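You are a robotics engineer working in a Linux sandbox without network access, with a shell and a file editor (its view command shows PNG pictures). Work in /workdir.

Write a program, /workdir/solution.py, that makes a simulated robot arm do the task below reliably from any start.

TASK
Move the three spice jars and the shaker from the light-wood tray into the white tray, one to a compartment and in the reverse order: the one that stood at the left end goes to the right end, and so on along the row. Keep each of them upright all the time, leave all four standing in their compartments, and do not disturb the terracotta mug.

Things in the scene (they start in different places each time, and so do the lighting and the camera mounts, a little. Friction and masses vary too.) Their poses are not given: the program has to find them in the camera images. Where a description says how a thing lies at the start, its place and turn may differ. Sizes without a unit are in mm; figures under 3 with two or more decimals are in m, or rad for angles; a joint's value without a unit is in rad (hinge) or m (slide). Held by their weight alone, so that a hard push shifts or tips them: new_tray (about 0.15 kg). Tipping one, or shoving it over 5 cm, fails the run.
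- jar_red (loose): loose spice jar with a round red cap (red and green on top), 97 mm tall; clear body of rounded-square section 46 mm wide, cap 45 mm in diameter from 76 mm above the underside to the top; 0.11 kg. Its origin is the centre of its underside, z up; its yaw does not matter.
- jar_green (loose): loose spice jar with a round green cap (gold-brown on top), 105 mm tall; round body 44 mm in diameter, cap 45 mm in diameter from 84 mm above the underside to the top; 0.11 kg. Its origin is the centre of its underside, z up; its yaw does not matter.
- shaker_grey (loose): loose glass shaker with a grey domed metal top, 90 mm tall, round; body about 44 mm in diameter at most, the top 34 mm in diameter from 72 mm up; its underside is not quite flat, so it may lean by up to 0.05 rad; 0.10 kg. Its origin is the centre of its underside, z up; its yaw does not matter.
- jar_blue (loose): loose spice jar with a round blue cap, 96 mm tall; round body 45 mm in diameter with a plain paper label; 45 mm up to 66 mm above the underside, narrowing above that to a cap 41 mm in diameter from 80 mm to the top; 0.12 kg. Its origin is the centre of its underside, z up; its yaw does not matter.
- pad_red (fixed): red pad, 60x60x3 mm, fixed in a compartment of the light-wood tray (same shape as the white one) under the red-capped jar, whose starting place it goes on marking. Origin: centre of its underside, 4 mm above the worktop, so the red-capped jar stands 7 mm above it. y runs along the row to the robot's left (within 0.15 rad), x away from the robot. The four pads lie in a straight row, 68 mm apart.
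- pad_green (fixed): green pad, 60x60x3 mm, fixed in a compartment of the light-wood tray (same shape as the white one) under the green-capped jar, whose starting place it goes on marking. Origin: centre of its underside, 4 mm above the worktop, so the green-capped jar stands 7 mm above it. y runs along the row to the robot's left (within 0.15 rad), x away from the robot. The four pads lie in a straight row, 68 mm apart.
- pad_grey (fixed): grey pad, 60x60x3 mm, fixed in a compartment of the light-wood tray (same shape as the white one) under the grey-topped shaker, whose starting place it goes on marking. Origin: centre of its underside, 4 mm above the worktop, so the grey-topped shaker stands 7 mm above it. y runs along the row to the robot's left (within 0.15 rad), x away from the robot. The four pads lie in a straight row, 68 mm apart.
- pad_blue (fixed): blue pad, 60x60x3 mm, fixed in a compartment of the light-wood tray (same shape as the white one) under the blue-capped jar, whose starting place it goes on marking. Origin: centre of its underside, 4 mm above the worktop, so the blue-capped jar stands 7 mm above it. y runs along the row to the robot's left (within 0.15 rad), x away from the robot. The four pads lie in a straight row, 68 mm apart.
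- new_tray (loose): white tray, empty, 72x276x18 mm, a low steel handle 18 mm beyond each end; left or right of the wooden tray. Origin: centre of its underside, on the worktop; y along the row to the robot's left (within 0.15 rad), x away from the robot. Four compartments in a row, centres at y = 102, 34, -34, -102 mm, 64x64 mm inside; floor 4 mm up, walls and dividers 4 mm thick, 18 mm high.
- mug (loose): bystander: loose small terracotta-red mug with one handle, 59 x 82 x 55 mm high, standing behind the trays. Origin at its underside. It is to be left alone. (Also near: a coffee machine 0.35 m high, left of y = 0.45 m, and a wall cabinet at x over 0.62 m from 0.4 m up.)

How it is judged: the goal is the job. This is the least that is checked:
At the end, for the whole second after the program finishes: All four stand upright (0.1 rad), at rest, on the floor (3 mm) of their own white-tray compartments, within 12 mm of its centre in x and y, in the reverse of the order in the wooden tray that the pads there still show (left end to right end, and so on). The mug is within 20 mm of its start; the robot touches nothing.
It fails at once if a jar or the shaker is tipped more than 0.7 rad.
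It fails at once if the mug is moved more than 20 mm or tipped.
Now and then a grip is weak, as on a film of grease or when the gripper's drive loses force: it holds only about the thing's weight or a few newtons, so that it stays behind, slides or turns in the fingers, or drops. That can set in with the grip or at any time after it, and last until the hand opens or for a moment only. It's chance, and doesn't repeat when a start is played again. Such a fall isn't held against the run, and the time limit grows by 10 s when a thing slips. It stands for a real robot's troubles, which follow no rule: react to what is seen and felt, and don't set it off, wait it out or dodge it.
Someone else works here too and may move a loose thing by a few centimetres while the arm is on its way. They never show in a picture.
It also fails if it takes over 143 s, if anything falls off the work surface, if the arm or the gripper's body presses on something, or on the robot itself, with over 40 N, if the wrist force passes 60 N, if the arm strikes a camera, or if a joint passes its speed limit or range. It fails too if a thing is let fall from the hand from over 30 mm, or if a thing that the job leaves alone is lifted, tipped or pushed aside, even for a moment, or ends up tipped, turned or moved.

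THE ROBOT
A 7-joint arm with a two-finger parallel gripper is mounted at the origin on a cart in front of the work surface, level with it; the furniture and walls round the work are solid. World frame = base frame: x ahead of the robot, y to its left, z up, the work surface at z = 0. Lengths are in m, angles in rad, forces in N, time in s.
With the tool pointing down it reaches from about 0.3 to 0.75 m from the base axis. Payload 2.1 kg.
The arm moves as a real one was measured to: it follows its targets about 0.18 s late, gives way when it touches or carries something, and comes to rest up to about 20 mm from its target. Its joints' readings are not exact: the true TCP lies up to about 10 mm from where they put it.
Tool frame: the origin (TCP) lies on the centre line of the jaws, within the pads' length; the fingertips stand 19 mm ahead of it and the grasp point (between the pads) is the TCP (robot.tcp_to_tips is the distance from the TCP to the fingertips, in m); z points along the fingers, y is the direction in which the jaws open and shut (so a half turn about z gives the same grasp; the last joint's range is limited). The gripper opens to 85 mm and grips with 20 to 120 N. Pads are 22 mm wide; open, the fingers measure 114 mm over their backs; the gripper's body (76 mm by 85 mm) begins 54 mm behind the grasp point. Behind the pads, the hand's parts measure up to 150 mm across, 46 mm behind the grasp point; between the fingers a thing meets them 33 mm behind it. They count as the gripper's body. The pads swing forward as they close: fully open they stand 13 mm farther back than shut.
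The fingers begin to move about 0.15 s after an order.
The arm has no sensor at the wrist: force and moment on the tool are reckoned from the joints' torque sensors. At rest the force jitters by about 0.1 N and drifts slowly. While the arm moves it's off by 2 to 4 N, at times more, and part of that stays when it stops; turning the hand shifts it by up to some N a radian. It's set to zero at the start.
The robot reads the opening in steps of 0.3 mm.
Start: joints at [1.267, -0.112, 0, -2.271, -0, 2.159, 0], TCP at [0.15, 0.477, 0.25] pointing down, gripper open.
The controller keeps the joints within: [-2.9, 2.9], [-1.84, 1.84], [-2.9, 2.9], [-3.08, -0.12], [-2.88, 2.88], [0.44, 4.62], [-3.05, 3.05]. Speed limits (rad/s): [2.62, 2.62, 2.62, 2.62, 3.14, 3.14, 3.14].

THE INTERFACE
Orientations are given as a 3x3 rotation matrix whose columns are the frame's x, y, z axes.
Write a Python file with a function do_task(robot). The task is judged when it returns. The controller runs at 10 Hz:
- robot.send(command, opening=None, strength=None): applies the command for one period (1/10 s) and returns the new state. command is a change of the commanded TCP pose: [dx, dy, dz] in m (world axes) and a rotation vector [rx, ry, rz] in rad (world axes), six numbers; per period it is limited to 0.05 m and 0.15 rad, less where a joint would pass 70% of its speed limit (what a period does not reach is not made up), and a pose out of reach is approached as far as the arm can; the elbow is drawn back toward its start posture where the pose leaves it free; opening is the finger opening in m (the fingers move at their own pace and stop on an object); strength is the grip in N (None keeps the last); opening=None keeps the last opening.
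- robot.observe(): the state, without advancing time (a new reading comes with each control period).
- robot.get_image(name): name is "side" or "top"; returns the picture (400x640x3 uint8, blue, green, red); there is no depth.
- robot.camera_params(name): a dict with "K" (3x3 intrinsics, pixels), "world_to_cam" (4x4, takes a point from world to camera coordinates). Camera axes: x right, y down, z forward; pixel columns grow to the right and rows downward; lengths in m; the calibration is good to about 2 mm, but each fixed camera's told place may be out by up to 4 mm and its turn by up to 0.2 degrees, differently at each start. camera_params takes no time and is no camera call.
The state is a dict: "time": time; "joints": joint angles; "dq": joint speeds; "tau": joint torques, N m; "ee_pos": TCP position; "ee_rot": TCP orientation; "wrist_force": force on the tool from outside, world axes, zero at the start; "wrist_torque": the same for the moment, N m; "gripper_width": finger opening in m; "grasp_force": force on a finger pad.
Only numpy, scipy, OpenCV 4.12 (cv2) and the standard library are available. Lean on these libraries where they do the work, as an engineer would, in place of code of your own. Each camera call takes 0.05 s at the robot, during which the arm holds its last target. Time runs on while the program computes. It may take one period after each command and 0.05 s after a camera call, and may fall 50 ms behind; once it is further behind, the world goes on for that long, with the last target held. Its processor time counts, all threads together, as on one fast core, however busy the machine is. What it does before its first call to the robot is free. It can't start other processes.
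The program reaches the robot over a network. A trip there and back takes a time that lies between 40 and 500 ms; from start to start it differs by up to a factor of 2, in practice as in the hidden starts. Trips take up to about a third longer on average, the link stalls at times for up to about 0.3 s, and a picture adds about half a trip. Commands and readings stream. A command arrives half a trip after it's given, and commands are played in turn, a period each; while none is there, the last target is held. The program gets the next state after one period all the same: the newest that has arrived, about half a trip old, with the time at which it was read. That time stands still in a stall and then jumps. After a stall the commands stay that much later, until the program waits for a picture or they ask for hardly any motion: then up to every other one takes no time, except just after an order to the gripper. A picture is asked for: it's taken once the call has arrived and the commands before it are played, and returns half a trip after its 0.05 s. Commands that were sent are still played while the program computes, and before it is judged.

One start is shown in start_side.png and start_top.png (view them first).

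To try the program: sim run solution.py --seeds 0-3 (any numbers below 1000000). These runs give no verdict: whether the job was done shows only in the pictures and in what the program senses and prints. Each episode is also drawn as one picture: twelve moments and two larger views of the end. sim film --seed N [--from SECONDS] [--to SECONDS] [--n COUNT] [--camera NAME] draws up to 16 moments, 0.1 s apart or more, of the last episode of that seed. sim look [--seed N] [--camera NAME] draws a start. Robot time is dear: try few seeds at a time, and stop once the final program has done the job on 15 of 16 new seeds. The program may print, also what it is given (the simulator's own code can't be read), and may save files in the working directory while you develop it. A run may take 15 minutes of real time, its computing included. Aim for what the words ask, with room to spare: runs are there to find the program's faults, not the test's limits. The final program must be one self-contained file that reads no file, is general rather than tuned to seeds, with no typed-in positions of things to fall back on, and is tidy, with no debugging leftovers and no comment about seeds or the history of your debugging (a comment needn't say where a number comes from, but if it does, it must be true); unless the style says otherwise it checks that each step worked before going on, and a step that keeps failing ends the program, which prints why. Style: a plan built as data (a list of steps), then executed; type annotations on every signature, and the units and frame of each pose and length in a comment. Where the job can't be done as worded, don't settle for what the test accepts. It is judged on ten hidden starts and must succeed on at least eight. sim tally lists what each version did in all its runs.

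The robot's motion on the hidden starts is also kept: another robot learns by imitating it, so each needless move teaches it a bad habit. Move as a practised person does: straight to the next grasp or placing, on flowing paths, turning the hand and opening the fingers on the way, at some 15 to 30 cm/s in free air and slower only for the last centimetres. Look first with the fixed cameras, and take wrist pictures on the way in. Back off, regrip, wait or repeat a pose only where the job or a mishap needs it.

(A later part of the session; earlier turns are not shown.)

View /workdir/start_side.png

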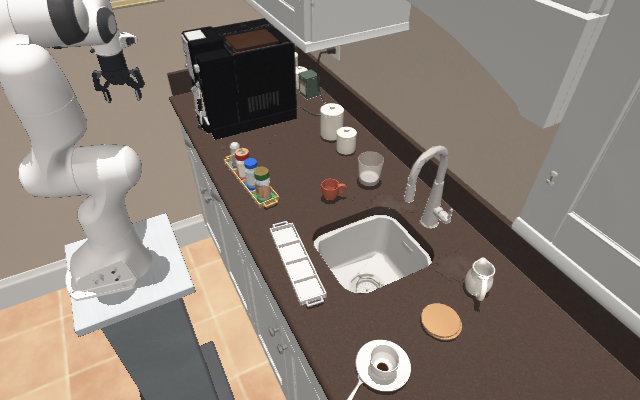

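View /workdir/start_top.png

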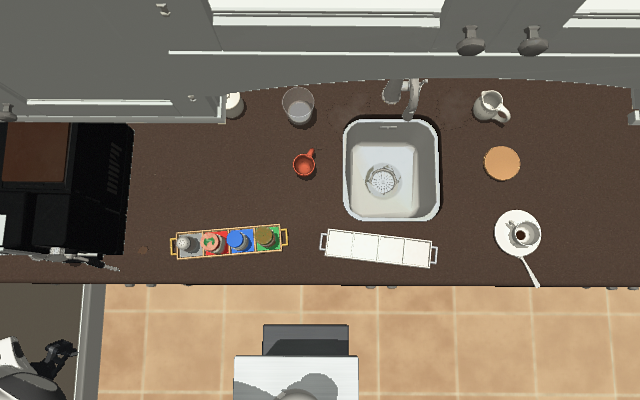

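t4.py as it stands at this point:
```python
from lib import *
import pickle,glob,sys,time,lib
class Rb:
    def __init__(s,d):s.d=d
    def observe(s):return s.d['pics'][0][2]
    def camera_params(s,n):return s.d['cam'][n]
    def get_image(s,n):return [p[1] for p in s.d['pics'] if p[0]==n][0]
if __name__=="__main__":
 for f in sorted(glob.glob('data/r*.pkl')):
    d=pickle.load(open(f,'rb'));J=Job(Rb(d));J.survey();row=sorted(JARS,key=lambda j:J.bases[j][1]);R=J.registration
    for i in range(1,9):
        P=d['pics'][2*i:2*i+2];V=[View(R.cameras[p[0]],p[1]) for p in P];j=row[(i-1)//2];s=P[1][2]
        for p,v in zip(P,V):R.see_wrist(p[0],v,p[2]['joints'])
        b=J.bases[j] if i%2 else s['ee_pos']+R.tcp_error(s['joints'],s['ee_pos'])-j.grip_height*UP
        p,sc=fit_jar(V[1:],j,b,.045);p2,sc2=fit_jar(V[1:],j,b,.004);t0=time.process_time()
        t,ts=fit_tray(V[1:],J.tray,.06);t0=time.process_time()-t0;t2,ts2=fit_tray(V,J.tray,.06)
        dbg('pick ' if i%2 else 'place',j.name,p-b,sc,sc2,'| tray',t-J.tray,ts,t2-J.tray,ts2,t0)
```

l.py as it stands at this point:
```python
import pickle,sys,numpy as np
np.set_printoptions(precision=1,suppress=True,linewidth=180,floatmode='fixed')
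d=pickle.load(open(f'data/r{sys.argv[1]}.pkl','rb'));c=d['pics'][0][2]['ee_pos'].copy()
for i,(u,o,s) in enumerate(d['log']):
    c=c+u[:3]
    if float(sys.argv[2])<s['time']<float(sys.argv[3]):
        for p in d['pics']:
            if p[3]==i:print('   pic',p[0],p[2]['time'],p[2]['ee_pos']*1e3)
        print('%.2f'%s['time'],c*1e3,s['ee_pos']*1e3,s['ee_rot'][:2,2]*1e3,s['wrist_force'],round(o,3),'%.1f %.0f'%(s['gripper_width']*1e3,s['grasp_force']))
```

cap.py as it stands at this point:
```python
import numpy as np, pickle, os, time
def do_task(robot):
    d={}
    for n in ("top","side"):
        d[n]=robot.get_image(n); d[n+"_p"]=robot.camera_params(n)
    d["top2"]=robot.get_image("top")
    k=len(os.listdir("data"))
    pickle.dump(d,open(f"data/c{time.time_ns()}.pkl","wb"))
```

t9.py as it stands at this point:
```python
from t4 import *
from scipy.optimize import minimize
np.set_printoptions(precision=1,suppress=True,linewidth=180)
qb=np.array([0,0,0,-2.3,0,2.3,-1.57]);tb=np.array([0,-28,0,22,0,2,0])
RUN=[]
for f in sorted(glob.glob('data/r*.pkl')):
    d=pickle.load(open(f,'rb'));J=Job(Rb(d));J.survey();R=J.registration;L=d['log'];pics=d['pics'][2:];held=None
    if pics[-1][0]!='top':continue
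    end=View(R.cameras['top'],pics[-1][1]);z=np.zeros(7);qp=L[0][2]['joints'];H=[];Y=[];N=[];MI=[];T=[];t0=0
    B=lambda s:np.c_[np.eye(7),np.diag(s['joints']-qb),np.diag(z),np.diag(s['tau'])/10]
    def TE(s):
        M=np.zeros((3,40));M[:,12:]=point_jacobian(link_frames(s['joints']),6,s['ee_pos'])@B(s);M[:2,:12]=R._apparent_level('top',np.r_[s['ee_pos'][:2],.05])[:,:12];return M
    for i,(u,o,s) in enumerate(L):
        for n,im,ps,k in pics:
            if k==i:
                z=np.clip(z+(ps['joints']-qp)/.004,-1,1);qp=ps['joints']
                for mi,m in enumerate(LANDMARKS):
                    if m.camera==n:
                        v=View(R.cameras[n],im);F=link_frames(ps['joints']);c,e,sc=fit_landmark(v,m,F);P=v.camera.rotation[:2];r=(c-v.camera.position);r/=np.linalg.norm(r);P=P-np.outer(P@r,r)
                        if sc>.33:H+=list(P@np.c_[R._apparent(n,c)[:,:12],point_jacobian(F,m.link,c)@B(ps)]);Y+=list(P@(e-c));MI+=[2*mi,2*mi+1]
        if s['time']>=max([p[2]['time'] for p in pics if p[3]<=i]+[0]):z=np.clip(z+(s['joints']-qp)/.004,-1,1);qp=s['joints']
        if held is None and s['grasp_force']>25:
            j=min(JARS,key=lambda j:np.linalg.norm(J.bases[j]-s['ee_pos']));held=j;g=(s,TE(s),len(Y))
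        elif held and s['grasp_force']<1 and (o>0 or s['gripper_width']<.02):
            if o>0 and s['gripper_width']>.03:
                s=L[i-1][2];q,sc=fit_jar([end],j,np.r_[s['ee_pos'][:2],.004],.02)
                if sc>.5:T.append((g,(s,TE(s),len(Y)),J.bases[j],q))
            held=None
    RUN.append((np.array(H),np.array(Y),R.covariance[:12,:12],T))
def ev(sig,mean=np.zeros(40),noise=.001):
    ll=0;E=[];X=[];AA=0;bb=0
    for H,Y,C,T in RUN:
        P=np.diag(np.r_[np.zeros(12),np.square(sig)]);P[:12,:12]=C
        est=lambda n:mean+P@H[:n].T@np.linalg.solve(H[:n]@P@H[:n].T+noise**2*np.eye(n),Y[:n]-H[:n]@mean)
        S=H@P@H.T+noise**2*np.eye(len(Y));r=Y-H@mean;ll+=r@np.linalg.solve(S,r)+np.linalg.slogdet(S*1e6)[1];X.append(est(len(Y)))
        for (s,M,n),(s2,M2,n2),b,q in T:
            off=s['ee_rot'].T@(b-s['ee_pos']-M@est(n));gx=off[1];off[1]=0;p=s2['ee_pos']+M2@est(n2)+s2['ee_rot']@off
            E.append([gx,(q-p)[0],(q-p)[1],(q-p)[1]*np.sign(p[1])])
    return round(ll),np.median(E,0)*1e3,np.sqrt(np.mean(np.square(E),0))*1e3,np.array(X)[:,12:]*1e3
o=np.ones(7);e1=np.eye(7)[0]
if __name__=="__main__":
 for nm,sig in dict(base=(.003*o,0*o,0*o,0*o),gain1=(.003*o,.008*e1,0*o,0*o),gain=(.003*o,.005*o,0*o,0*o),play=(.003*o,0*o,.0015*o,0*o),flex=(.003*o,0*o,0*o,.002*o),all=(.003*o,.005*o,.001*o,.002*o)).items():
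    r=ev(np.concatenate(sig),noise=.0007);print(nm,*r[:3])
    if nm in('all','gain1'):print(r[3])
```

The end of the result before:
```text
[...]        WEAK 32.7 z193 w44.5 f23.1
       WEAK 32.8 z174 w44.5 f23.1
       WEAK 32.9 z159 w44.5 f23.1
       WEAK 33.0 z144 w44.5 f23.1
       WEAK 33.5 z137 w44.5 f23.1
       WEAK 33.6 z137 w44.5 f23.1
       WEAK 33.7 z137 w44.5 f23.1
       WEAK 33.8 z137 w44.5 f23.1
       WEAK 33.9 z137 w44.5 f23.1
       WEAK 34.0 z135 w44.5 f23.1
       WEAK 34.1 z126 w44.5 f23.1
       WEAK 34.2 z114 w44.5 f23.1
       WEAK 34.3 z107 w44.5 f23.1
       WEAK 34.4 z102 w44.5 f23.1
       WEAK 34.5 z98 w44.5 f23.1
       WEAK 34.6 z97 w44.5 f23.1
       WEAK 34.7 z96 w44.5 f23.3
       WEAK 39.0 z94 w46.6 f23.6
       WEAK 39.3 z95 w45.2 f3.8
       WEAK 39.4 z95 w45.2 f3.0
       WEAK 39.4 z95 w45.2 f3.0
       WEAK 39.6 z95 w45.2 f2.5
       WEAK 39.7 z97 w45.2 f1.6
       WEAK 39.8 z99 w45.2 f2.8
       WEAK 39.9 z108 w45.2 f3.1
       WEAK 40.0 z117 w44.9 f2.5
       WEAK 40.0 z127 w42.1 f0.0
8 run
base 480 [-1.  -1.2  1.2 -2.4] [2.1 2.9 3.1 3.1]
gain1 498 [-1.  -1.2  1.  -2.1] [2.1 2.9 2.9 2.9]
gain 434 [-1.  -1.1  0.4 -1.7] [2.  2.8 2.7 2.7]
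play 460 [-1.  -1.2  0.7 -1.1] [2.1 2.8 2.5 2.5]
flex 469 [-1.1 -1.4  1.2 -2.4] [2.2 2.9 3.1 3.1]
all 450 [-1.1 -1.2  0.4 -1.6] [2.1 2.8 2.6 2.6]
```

```bash
cd /workdir; cat > t10.py <<'E'
from t4 import *
r=[]
for f in sorted(glob.glob('data/r*.pkl')):
    d=pickle.load(open(f,'rb'));J=Job(Rb(d));J.survey();R=J.registration;last=None
    for n,im,s,i in d['pics'][2:]:
        v=View(R.cameras[n],im);R.see_wrist(n,v,s['joints'],.001)
        if n!='side':continue
        if s['gripper_width']>.07:j=min(JARS,key=lambda j:np.linalg.norm(J.bases[j]-s['ee_pos']));continue
        b=s['ee_pos']+R.tcp_error(s['joints'],s['ee_pos'])+(j.grip_height+.0015)*s['ee_rot'][:,2]
        sl=fit_slide(v,j,b)
        if sl:
            print(f,j.name,sl,s['time'],[int(100*jar_scorer(v,j,b-z*UP)(spot_grid(b*[1,1,0],.0015,.0015),.0015).max()) for z in np.arange(-.004,.036,.002)])
            cam=v.camera;u=cam.project(b+.05*UP);k=7
            im=cv2.warpAffine(im,np.array([[k,0,180-k*u[0]],[0,k,200-k*u[1]]]),(360,440),flags=cv2.INTER_CUBIC)
            pts=b+np.vstack([flank_outline(j,cam.position-b)[0],j.cap_height*UP+j.cap_radius*ring(cam.position-b if j.domed else UP,20)])
            for p in (cam.project(pts)-u)*k+[180,200]: cv2.circle(im,tuple(np.round(p).astype(int)),1,(255,0,255),-1)
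            r.append(im)
if r:cv2.imwrite('t.png',np.hstack(r))
E
python3 t10.py; python3 l.py 18332009 28.5 30; python3 l.py 18303834 8 9.8
```

View /workdir/t.png

```text
data/r18279252.pkl green jar 0.034 27.8917 [0, 0, 0, 0, 0, 0, 0, 0, 0, 0, 0, 0, 0, 0, 0, 0, 0, 0, 0, 0]
data/r18279252.pkl blue jar 0.012 39.5667 [3, 5, 5, 5, 5, 6, 10, 11, 11, 10, 7, 4, 5, 5, 5, 4, 3, 3, 3, 3]
data/r18351355.pkl shaker 0.01 23.575 [8, 12, 18, 26, 31, 36, 39, 39, 36, 33, 31, 28, 26, 24, 22, 22, 23, 23, 23, 23]
28.53 [ 437.0 -226.3  100.1] [ 434.8 -224.3   99.0] [-23.4  -4.0] [-1.0  0.1  1.1] 0.0 67.3 0
28.63 [ 436.8 -226.2  100.1] [ 434.8 -224.3   99.0] [-22.9  -3.3] [-0.8 -0.1  1.0] 0.0 52.8 0
28.72 [ 436.5 -226.0  100.1] [ 435.4 -224.5   99.7] [-20.6  -3.5] [-0.1 -0.5  1.0] 0.0 43.8 51
28.83 [ 435.7 -225.6  102.8] [ 435.2 -224.3   99.6] [-20.5  -2.6] [-1.0  0.4 -0.7] 0.0 43.8 51
28.93 [ 433.3 -224.4  111.2] [ 435.2 -224.1   99.4] [-20.2  -1.9] [-1.4  0.2  1.9] 0.0 43.8 51
29.02 [ 430.0 -222.7  125.1] [ 435.2 -224.0   99.3] [-20.0  -1.2] [-0.6  0.5  0.8] 0.0 44.5 12
29.08 [ 429.9 -222.7  144.6] [ 435.2 -223.9   99.3] [-19.9  -0.8] [-0.9  0.5  1.7] 0.0 44.5 12
29.08 [ 429.8 -222.6  169.6] [ 435.2 -223.9   99.3] [-19.9  -0.8] [-0.9  0.5  1.7] 0.0 44.5 12
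29.08 [ 429.8 -221.1  194.3] [ 435.2 -223.9   99.3] [-19.9  -0.8] [-0.9  0.5  1.7] 0.0 44.5 12
29.43 [ 429.9 -213.7  212.1] [ 436.8 -223.5  112.5] [-8.3  0.6] [-1.5  0.5 -1.9] 0.0 44.5 13
29.51 [ 430.1 -200.2  223.3] [ 436.8 -223.1  116.9] [-4.5  0.8] [-2.2 -0.2 -1.9] 0.0 44.5 13
29.62 [ 430.6 -179.8  228.6] [ 435.5 -221.9  123.0] [-5.5  4.5] [-0.8 -0.2 -3.5] 0.0 44.2 13
29.73 [ 431.4 -153.7  228.9] [ 433.6 -220.1  135.2] [-9.5 10.0] [-2.0 -0.7 -2.7] 0.0 41.7 0
29.83 [ 432.2 -126.8  228.9] [ 433.5 -218.7  159.4] [-9.0 14.1] [-1.3  0.3 -0.9] 0.0 24.5 0
29.93 [ 432.2 -126.8  228.9] [ 434.3 -215.5  185.9] [-2.8 16.9] [-1.2 -1.7 -0.4] 0.08 8.6 0
   pic side 7.8 [ 456.0 -132.2  139.2]
   pic top 8.0667 [ 456.5 -132.9  139.7]
8.26 [ 466.0 -136.7  139.1] [ 456.5 -132.9  139.7] [-16.6  -8.3] [ 0.3 -1.2 -0.2] 0.0 43.8 52
8.36 [ 469.3 -138.1  130.4] [ 456.5 -132.8  139.7] [-16.6  -8.3] [ 0.4 -1.4 -0.3] 0.0 43.8 52
8.46 [ 470.6 -138.9  117.4] [ 456.5 -132.7  139.6] [-16.7  -7.8] [ 0.1 -1.3 -0.1] 0.0 43.8 52
8.57 [ 470.8 -139.1  109.2] [ 457.4 -132.8  137.7] [-14.5  -5.6] [-0.3 -0.5  0.1] 0.0 43.8 52
8.67 [ 470.6 -139.2  104.9] [ 459.0 -133.4  132.8] [-11.7  -4.4] [-0.1 -0.4  1.3] 0.0 43.8 52
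8.76 [ 470.4 -139.2  100.9] [ 460.3 -134.1  124.4] [-10.6  -4.2] [ 0.1 -0.8  0.0] 0.0 43.8 52
8.87 [ 470.2 -139.3   97.1] [ 460.7 -134.9  113.0] [-13.9  -5.6] [ 0.2 -0.9  0.7] 0.0 43.8 52
8.97 [ 470.2 -139.2   95.1] [ 460.6 -135.2  104.3] [-18.1  -7.1] [-0.4 -0.5  0.1] 0.0 43.8 52
9.06 [ 470.2 -139.2   94.1] [ 460.5 -135.3   99.1] [-20.3  -7.8] [ 0.6 -1.1  0.6] 0.0 43.8 52
9.16 [ 470.2 -139.2   93.1] [ 460.8 -135.3   95.8] [-20.4  -7.9] [-2.6 -0.0 13.5] 0.0 43.8 53
9.25 [ 470.2 -139.2   93.1] [ 461.8 -135.4   96.1] [-17.9  -7.7] [-0.0 -0.9  1.0] 0.08 43.8 52
9.37 [ 470.2 -139.2   93.1] [ 462.2 -135.5   96.0] [-16.6  -7.0] [-0.4 -0.5  3.3] 0.08 43.8 52
9.47 [ 470.2 -139.2   93.1] [ 462.4 -135.5   95.9] [-15.7  -6.4] [-0.4 -0.2  1.3] 0.08 45.2 6
9.57 [ 470.2 -139.2   93.1] [ 462.2 -135.5   95.2] [-16.2  -5.6] [-0.2 -0.5  1.5] 0.08 59.7 0
9.67 [ 469.3 -138.9   95.9] [ 462.2 -135.3   94.4] [-16.6  -5.0] [ 0.1 -0.0  2.1] 0.08 73.5 0
9.77 [ 466.9 -138.2  104.1] [ 462.2 -135.1   94.0] [-16.7  -4.2] [0.1 0.5 2.4] 0.08 80.0 0
```

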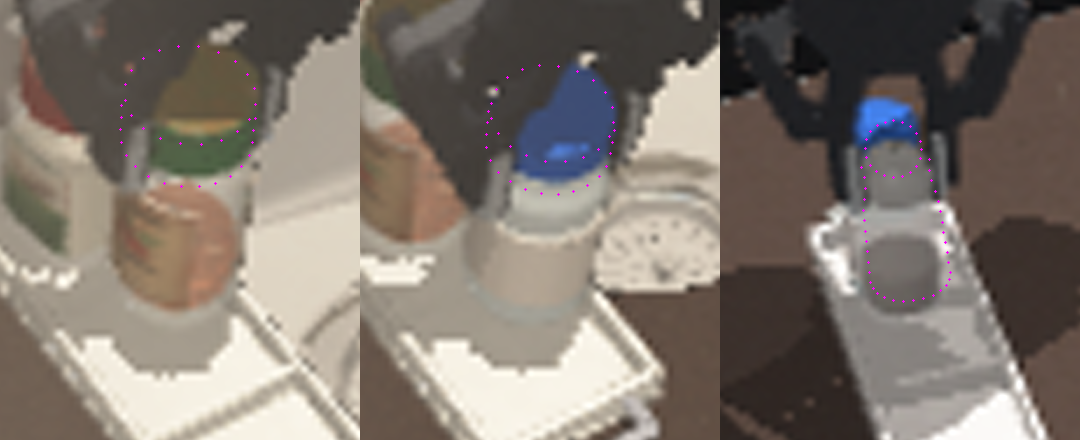

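```bash
cd /workdir; sed -i 's/if sc>.5:T.append/if sc>.5 and not j.domed:T.append/' t9.py; cat > t11.py <<'E'
from t9 import *
for nm,sig in dict(base=(.003*o,0*o,0*o,0*o),base2=(.002*o,0*o,0*o,0*o),gain=(.002*o,.005*o,0*o,0*o)).items():
  for pl in(0,-.0005,-.001,-.0015,-.002):
    for w in (o,e1):
      m=np.zeros(40);m[26:33]=pl*w
      r=ev(np.concatenate(sig),m,.0007);print(nm,pl,w.sum(),*r[:3])
r=ev(np.concatenate((.003*o,.005*o,.001*o,.002*o)),noise=.0007);print(r[3].mean(0).reshape(4,7),r[3].std(0).reshape(4,7))
E
python3 t11.py; python3 t8.py v | grep -v shaker | awk '{$1="";print}' | tail -42
```

```text
base 0 7.0 480 [-0.9 -0.8  1.2 -1.8] [2.3 2.  2.4 2.4]
base 0 1.0 480 [-0.9 -0.8  1.2 -1.8] [2.3 2.  2.4 2.4]
base -0.0005 7.0 469 [-0.8 -1.   1.2 -1.8] [2.2 2.  2.4 2.4]
base -0.0005 1.0 456 [-0.9 -0.8  1.1 -1.6] [2.3 1.9 2.2 2.2]
base -0.001 7.0 476 [-0.8 -1.1  1.1 -1.9] [2.1 2.  2.4 2.4]
base -0.001 1.0 440 [-0.9 -0.8  0.9 -1.5] [2.3 1.9 2.  2. ]
base -0.0015 7.0 502 [-0.7 -1.1  1.  -1.9] [2.1 2.1 2.5 2.5]
base -0.0015 1.0 432 [-0.9 -0.8  0.7 -1.2] [2.3 1.8 1.8 1.8]
base -0.002 7.0 547 [-0.5 -1.2  1.1 -1.9] [2.  2.2 2.5 2.5]
base -0.002 1.0 432 [-1.  -0.8  0.6 -0.8] [2.3 1.8 1.6 1.6]
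base2 0 7.0 488 [-0.9 -0.6  1.2 -1.9] [2.2 2.  2.5 2.5]
base2 0 1.0 488 [-0.9 -0.6  1.2 -1.9] [2.2 2.  2.5 2.5]
base2 -0.0005 7.0 476 [-0.8 -0.9  1.2 -1.8] [2.1 2.  2.5 2.5]
base2 -0.0005 1.0 462 [-0.9 -0.6  1.2 -1.7] [2.2 2.  2.2 2.2]
base2 -0.001 7.0 484 [-0.7 -1.1  1.1 -1.8] [2.1 2.1 2.5 2.5]
base2 -0.001 1.0 445 [-1.  -0.6  1.  -1.5] [2.2 1.9 2.  2. ]
base2 -0.0015 7.0 510 [-0.6 -1.   1.2 -1.8] [2.  2.1 2.5 2.5]
base2 -0.0015 1.0 437 [-1.  -0.7  0.7 -1.3] [2.2 1.9 1.9 1.9]
base2 -0.002 7.0 556 [-0.5 -1.   1.2 -1.8] [2.  2.2 2.6 2.6]
base2 -0.002 1.0 437 [-1.  -0.7  0.8 -0.9] [2.2 1.8 1.7 1.7]
gain 0 7.0 436 [-0.8 -0.7  0.5 -1.6] [2.2 1.9 1.9 1.9]
gain 0 1.0 436 [-0.8 -0.7  0.5 -1.6] [2.2 1.9 1.9 1.9]
gain -0.0005 7.0 428 [-0.8 -0.7  0.6 -1.6] [2.1 1.9 1.9 1.9]
gain -0.0005 1.0 432 [-0.9 -0.7  0.3 -1.4] [2.2 1.8 1.8 1.8]
gain -0.001 7.0 436 [-0.6 -0.9  0.7 -1.6] [2.  1.9 2.  2. ]
gain -0.001 1.0 431 [-0.9 -0.7  0.2 -1.2] [2.2 1.8 1.7 1.7]
gain -0.0015 7.0 459 [-0.5 -1.   0.8 -1.7] [2. 2. 2. 2.]
gain -0.0015 1.0 433 [-0.9 -0.7  0.  -1.1] [2.2 1.8 1.6 1.6]
gain -0.002 7.0 499 [-0.4 -1.   0.9 -1.6] [1.9 2.1 2.  2. ]
gain -0.002 1.0 438 [-0.9 -0.7  0.1 -0.9] [2.2 1.8 1.5 1.5]
[[ 2.1 -1.2  1.  -0.5  3.   1.1  0. ]
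 [-1.7 -0.5 -4.5 -2.4  0.4  0.5 -0. ]
 [-0.2 -0.1  0.4 -0.3 -0.1  0.  -0. ]
 [-0.  -0.1 -0.9 -0.7  0.   0.1 -0. ]] [[0.8 0.6 1.5 0.7 1.3 1.  0. ]
 [2.  2.6 1.2 1.2 0.4 0.5 0. ]
 [0.3 0.1 0.3 0.3 0.2 0.2 0. ]
 [0.2 0.7 0.6 0.4 0.1 0.1 0. ]]
 blue jar [499.6 197.6 3.9] [-1.5 -1.9 0.1] -2.713 0.783
 green jar [474.1 -88.4 4.1] [ 2.2 3.4 -0.1] -9.574 0.685
 blue jar [ 466.9 -153.5 3.6] [0. 2.3 0.4] 1.518 0.761
 red jar [ 455.6 -220.4 4.1] [ 2.6 4.1 -0.1] -1.285 0.711
 blue jar [ 460.8 -161.4 3.5] [1.9 1.5 0.5] -0.661 0.748
 green jar [ 458.8 -229.3 2.7] [2.6 3.4 1.3] -1.229 0.672
 red jar [ 455.4 -297.9 3.2] [3.4 3.4 0.8] -0.726 0.74
 green jar [463.4 261.7 2. ] [-1.1 -1.1 2. ] -0.675 0.718
 blue jar [471.8 195.6 3.1] [-0.7 -1.5 0.9] -0.876 0.781
 red jar [488.3 62.3 3.8] [ 0. -0.8 0.2] 0.589 0.731
 red jar [489.8 192.4 2.6] [-0.7 -2.3 1.4] -2.533 0.76
 blue jar [496. 124.6 3.3] [-0.4 -1.1 0.7] -1.029 0.776
 green jar [504.3 57.9 3.5] [-0.7 0.8 0.5] -0.008 0.705
 blue jar [ 454.7 -154.9 4. ] [-1.1 2.6 0. ] -1.168 0.776
 green jar [ 450.5 -290.7 3.7] [2.6 3.4 0.3] -1.081 0.745
 red jar [ 449.5 -357.9 3. ] [0.7 1.9 1. ] -1.496 0.805
 red jar [ 466.4 -257.9 2.8] [1.5 3.4 1.2] -0.658 0.695
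 green jar [ 475.1 -322.7 25. ] [ -1.9 4.5 -21. ] -1.076 0.721
 blue jar [ 479.4 -391.8 4.6] [ 2.2 4.1 -0.6] -1.055 0.77
 green jar [ 456.7 -134. 3.7] [0. 1.5 0.3] -2.359 0.7
 red jar [ 442. -269.7 3.6] [2.2 4.1 0.4] 0.045 0.725
 blue jar [ 436.4 -337.4 3.7] [0.8 7.1 0.3] -0.22 0.786
 blue jar [456.8 283.6 3.4] [-2.2 -2.3 0.6] 0.401 0.782
 green jar [441.8 145.8 3.9] [0. 1.5 0.1] 2.254 0.758
 red jar [435.1 82.8 3.9] [-2.2 -1.5 0.1] 0.064 0.711
 blue jar [481.8 269.5 2.1] [-3. -3. 1.9] -3.285 0.775
 green jar [462.8 137.4 3.5] [-3.7 -1.5 0.5] -0.709 0.739
 red jar [453.6 74. 4.3] [-1.1 -1.1 -0.3] 3.278 0.691
 24 [ 0.6 3.8 -0.6 -1. ] [1.9 1.6 4.3 0. ]
 24 [-2.6 -1.9 0.2 1. ] [2.3 1.6 2. 0. ]
 const,dir,y
 0.4 0.5 -1.5 3.5]
 0.2 0.2 -0.2 0.4]
 6.3 -0.2 7. 1.6]] [0.8 0.6 1.6 1.5]
 const,dir,y
 0.5 0.7 -2.5 0.3]
 0.1 -0.2 -0.3 -0.2]
 2.7 2.7 2.4 4.4]] [0.8 0.8 1.4 1.1]
 const,dir,y
 0.1 0.1 -3.1 -0.3]
 -0.2 -0.6 -0.2]
 0.5 6.3 0.1 8.2]] [0.6 0.6 1.3 1. ]
```

```bash
cd /workdir; sed -i '/top2/d' cap.py; sim run cap.py --seeds 100-123 | tail -1; cat > t12.py <<'E'
from t4 import *
np.set_printoptions(precision=2,suppress=True,linewidth=200)
def starts():
    for f in sorted(glob.glob('data/[cr]*.pkl')):
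        d=pickle.load(open(f,'rb'))
        if 'pics' not in d:d=dict(cam={n:d[n+'_p'] for n in('top','side')},pics=[(n,d[n],dict(ee_pos=np.ones(3),ee_rot=np.eye(3),joints=np.zeros(7)),0) for n in('top','side')])
        yield f,d
if __name__=="__main__":
  O=[];H={};ims=[]
  for f,d in starts():
    J=Job(Rb(d));J.survey();R=J.registration;V=[View(R.cameras[p[0]],p[1]) for p in d['pics'][:2]];o=[]
    for j in JARS:
        b=J.bases[j];sp=workspace_spots(V[0],cap_mask(V[0],j),j.cap_height+PAD_TOP,(1.5*j.cap_radius,)*2,.4,.004)
        sc=jar_scorer(V[0],j,b);far=np.linalg.norm(sp[:,:2]-b[:2],axis=1)>.02
        o+=[fit_jar(V[:1],j,b,.003)[1],best_spot([sc],sp[far],.004)[1] if far.any() else 0]
        e=V[1].camera.position-b;e[2]=0;e/=np.linalg.norm(e)
        for nm,v,pts in(('top',V[0],b+j.cap_height*UP+.75*j.cap_radius*ring(UP,30)),('band',V[1],(b+(j.flank[0][0]+.009)*UP+e*j.cap_radius)[None])):
            H.setdefault((j.name,nm),[]).append(np.median(v.hsv[tuple(np.round(v.camera.project(pts)).astype(int).T[::-1])],0))
    row=np.array(sorted(J.bases.values(),key=lambda b:b[1]));g=np.linalg.norm(np.diff(row,axis=0),axis=1)*1e3
    O.append(o+[fit_tray(V[:1],J.tray,.003)[1],g.min(),g.max(),*J.tray,*row.mean(0)[:2]])
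  O=np.array(O);print(len(O));print(np.sort(O,0)[[0,1,2,len(O)//2,-3,-2,-1]])
  for k,v in H.items():print(k,np.percentile(v,[0,10,50,90,100],axis=0).T.round().tolist())
E
python3 t12.py
```

```text
24 run
46
[[ 0.55  0.38  0.55  0.22  0.62  0.34  0.62  0.47  0.5  58.85 67.44  0.38 -0.34 -0.15  0.39 -0.32]
 [ 0.68  0.41  0.57  0.23  0.65  0.36  0.62  0.49  0.54 59.4  67.65  0.39 -0.32 -0.15  0.4  -0.3 ]
 [ 0.68  0.43  0.58  0.23  0.65  0.38  0.63  0.5   0.6  59.63 67.88  0.4  -0.31 -0.14  0.42 -0.29]
 [ 0.74  0.48  0.65  0.32  0.75  0.49  0.69  0.54  0.66 64.   73.06  0.45 -0.19 -0.03  0.45  0.13]
 [ 0.78  0.58  0.7   0.48  0.79  0.53  0.72  0.59  0.68 68.88 77.07  0.5   0.22  0.13  0.54  0.21]
 [ 0.79  0.61  0.7   0.51  0.79  0.55  0.73  0.6   0.68 69.09 77.38  0.51  0.23  0.14  0.54  0.21]
 [ 0.81  0.61  0.7   0.51  0.8   0.55  0.74  0.6   0.68 69.49 77.38  0.53  0.23  0.15  0.54  0.22]]
('red jar', 'top') [[8.0, 9.0, 10.0, 14.0, 15.0], [85.0, 87.0, 99.0, 105.0, 116.0], [162.0, 229.0, 241.0, 248.0, 252.0]]
('red jar', 'band') [[1.0, 1.0, 2.0, 3.0, 21.0], [120.0, 149.0, 179.0, 186.0, 190.0], [94.0, 99.0, 112.0, 140.0, 191.0]]
('green jar', 'top') [[20.0, 21.0, 21.0, 22.0, 23.0], [128.0, 135.0, 141.0, 146.0, 149.0], [100.0, 142.0, 154.0, 172.0, 184.0]]
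('green jar', 'band') [[51.0, 56.0, 62.0, 63.0, 64.0], [73.0, 80.0, 108.0, 115.0, 121.0], [57.0, 62.0, 73.0, 86.0, 108.0]]
('blue jar', 'top') [[107.0, 107.0, 108.0, 109.0, 110.0], [153.0, 158.0, 169.0, 186.0, 191.0], [201.0, 221.0, 236.0, 247.0, 250.0]]
('blue jar', 'band') [[109.0, 109.0, 110.0, 112.0, 112.0], [130.0, 147.0, 180.0, 186.0, 190.0], [98.0, 100.0, 117.0, 139.0, 189.0]]
('shaker', 'top') [[20.0, 21.0, 23.0, 25.0, 30.0], [10.0, 15.0, 19.0, 30.0, 37.0], [200.0, 206.0, 224.0, 236.0, 244.0]]
('shaker', 'band') [[5.0, 12.0, 15.0, 36.0, 72.0], [5.0, 14.0, 28.0, 82.0, 116.0], [83.0, 89.0, 113.0, 190.0, 253.0]]
```

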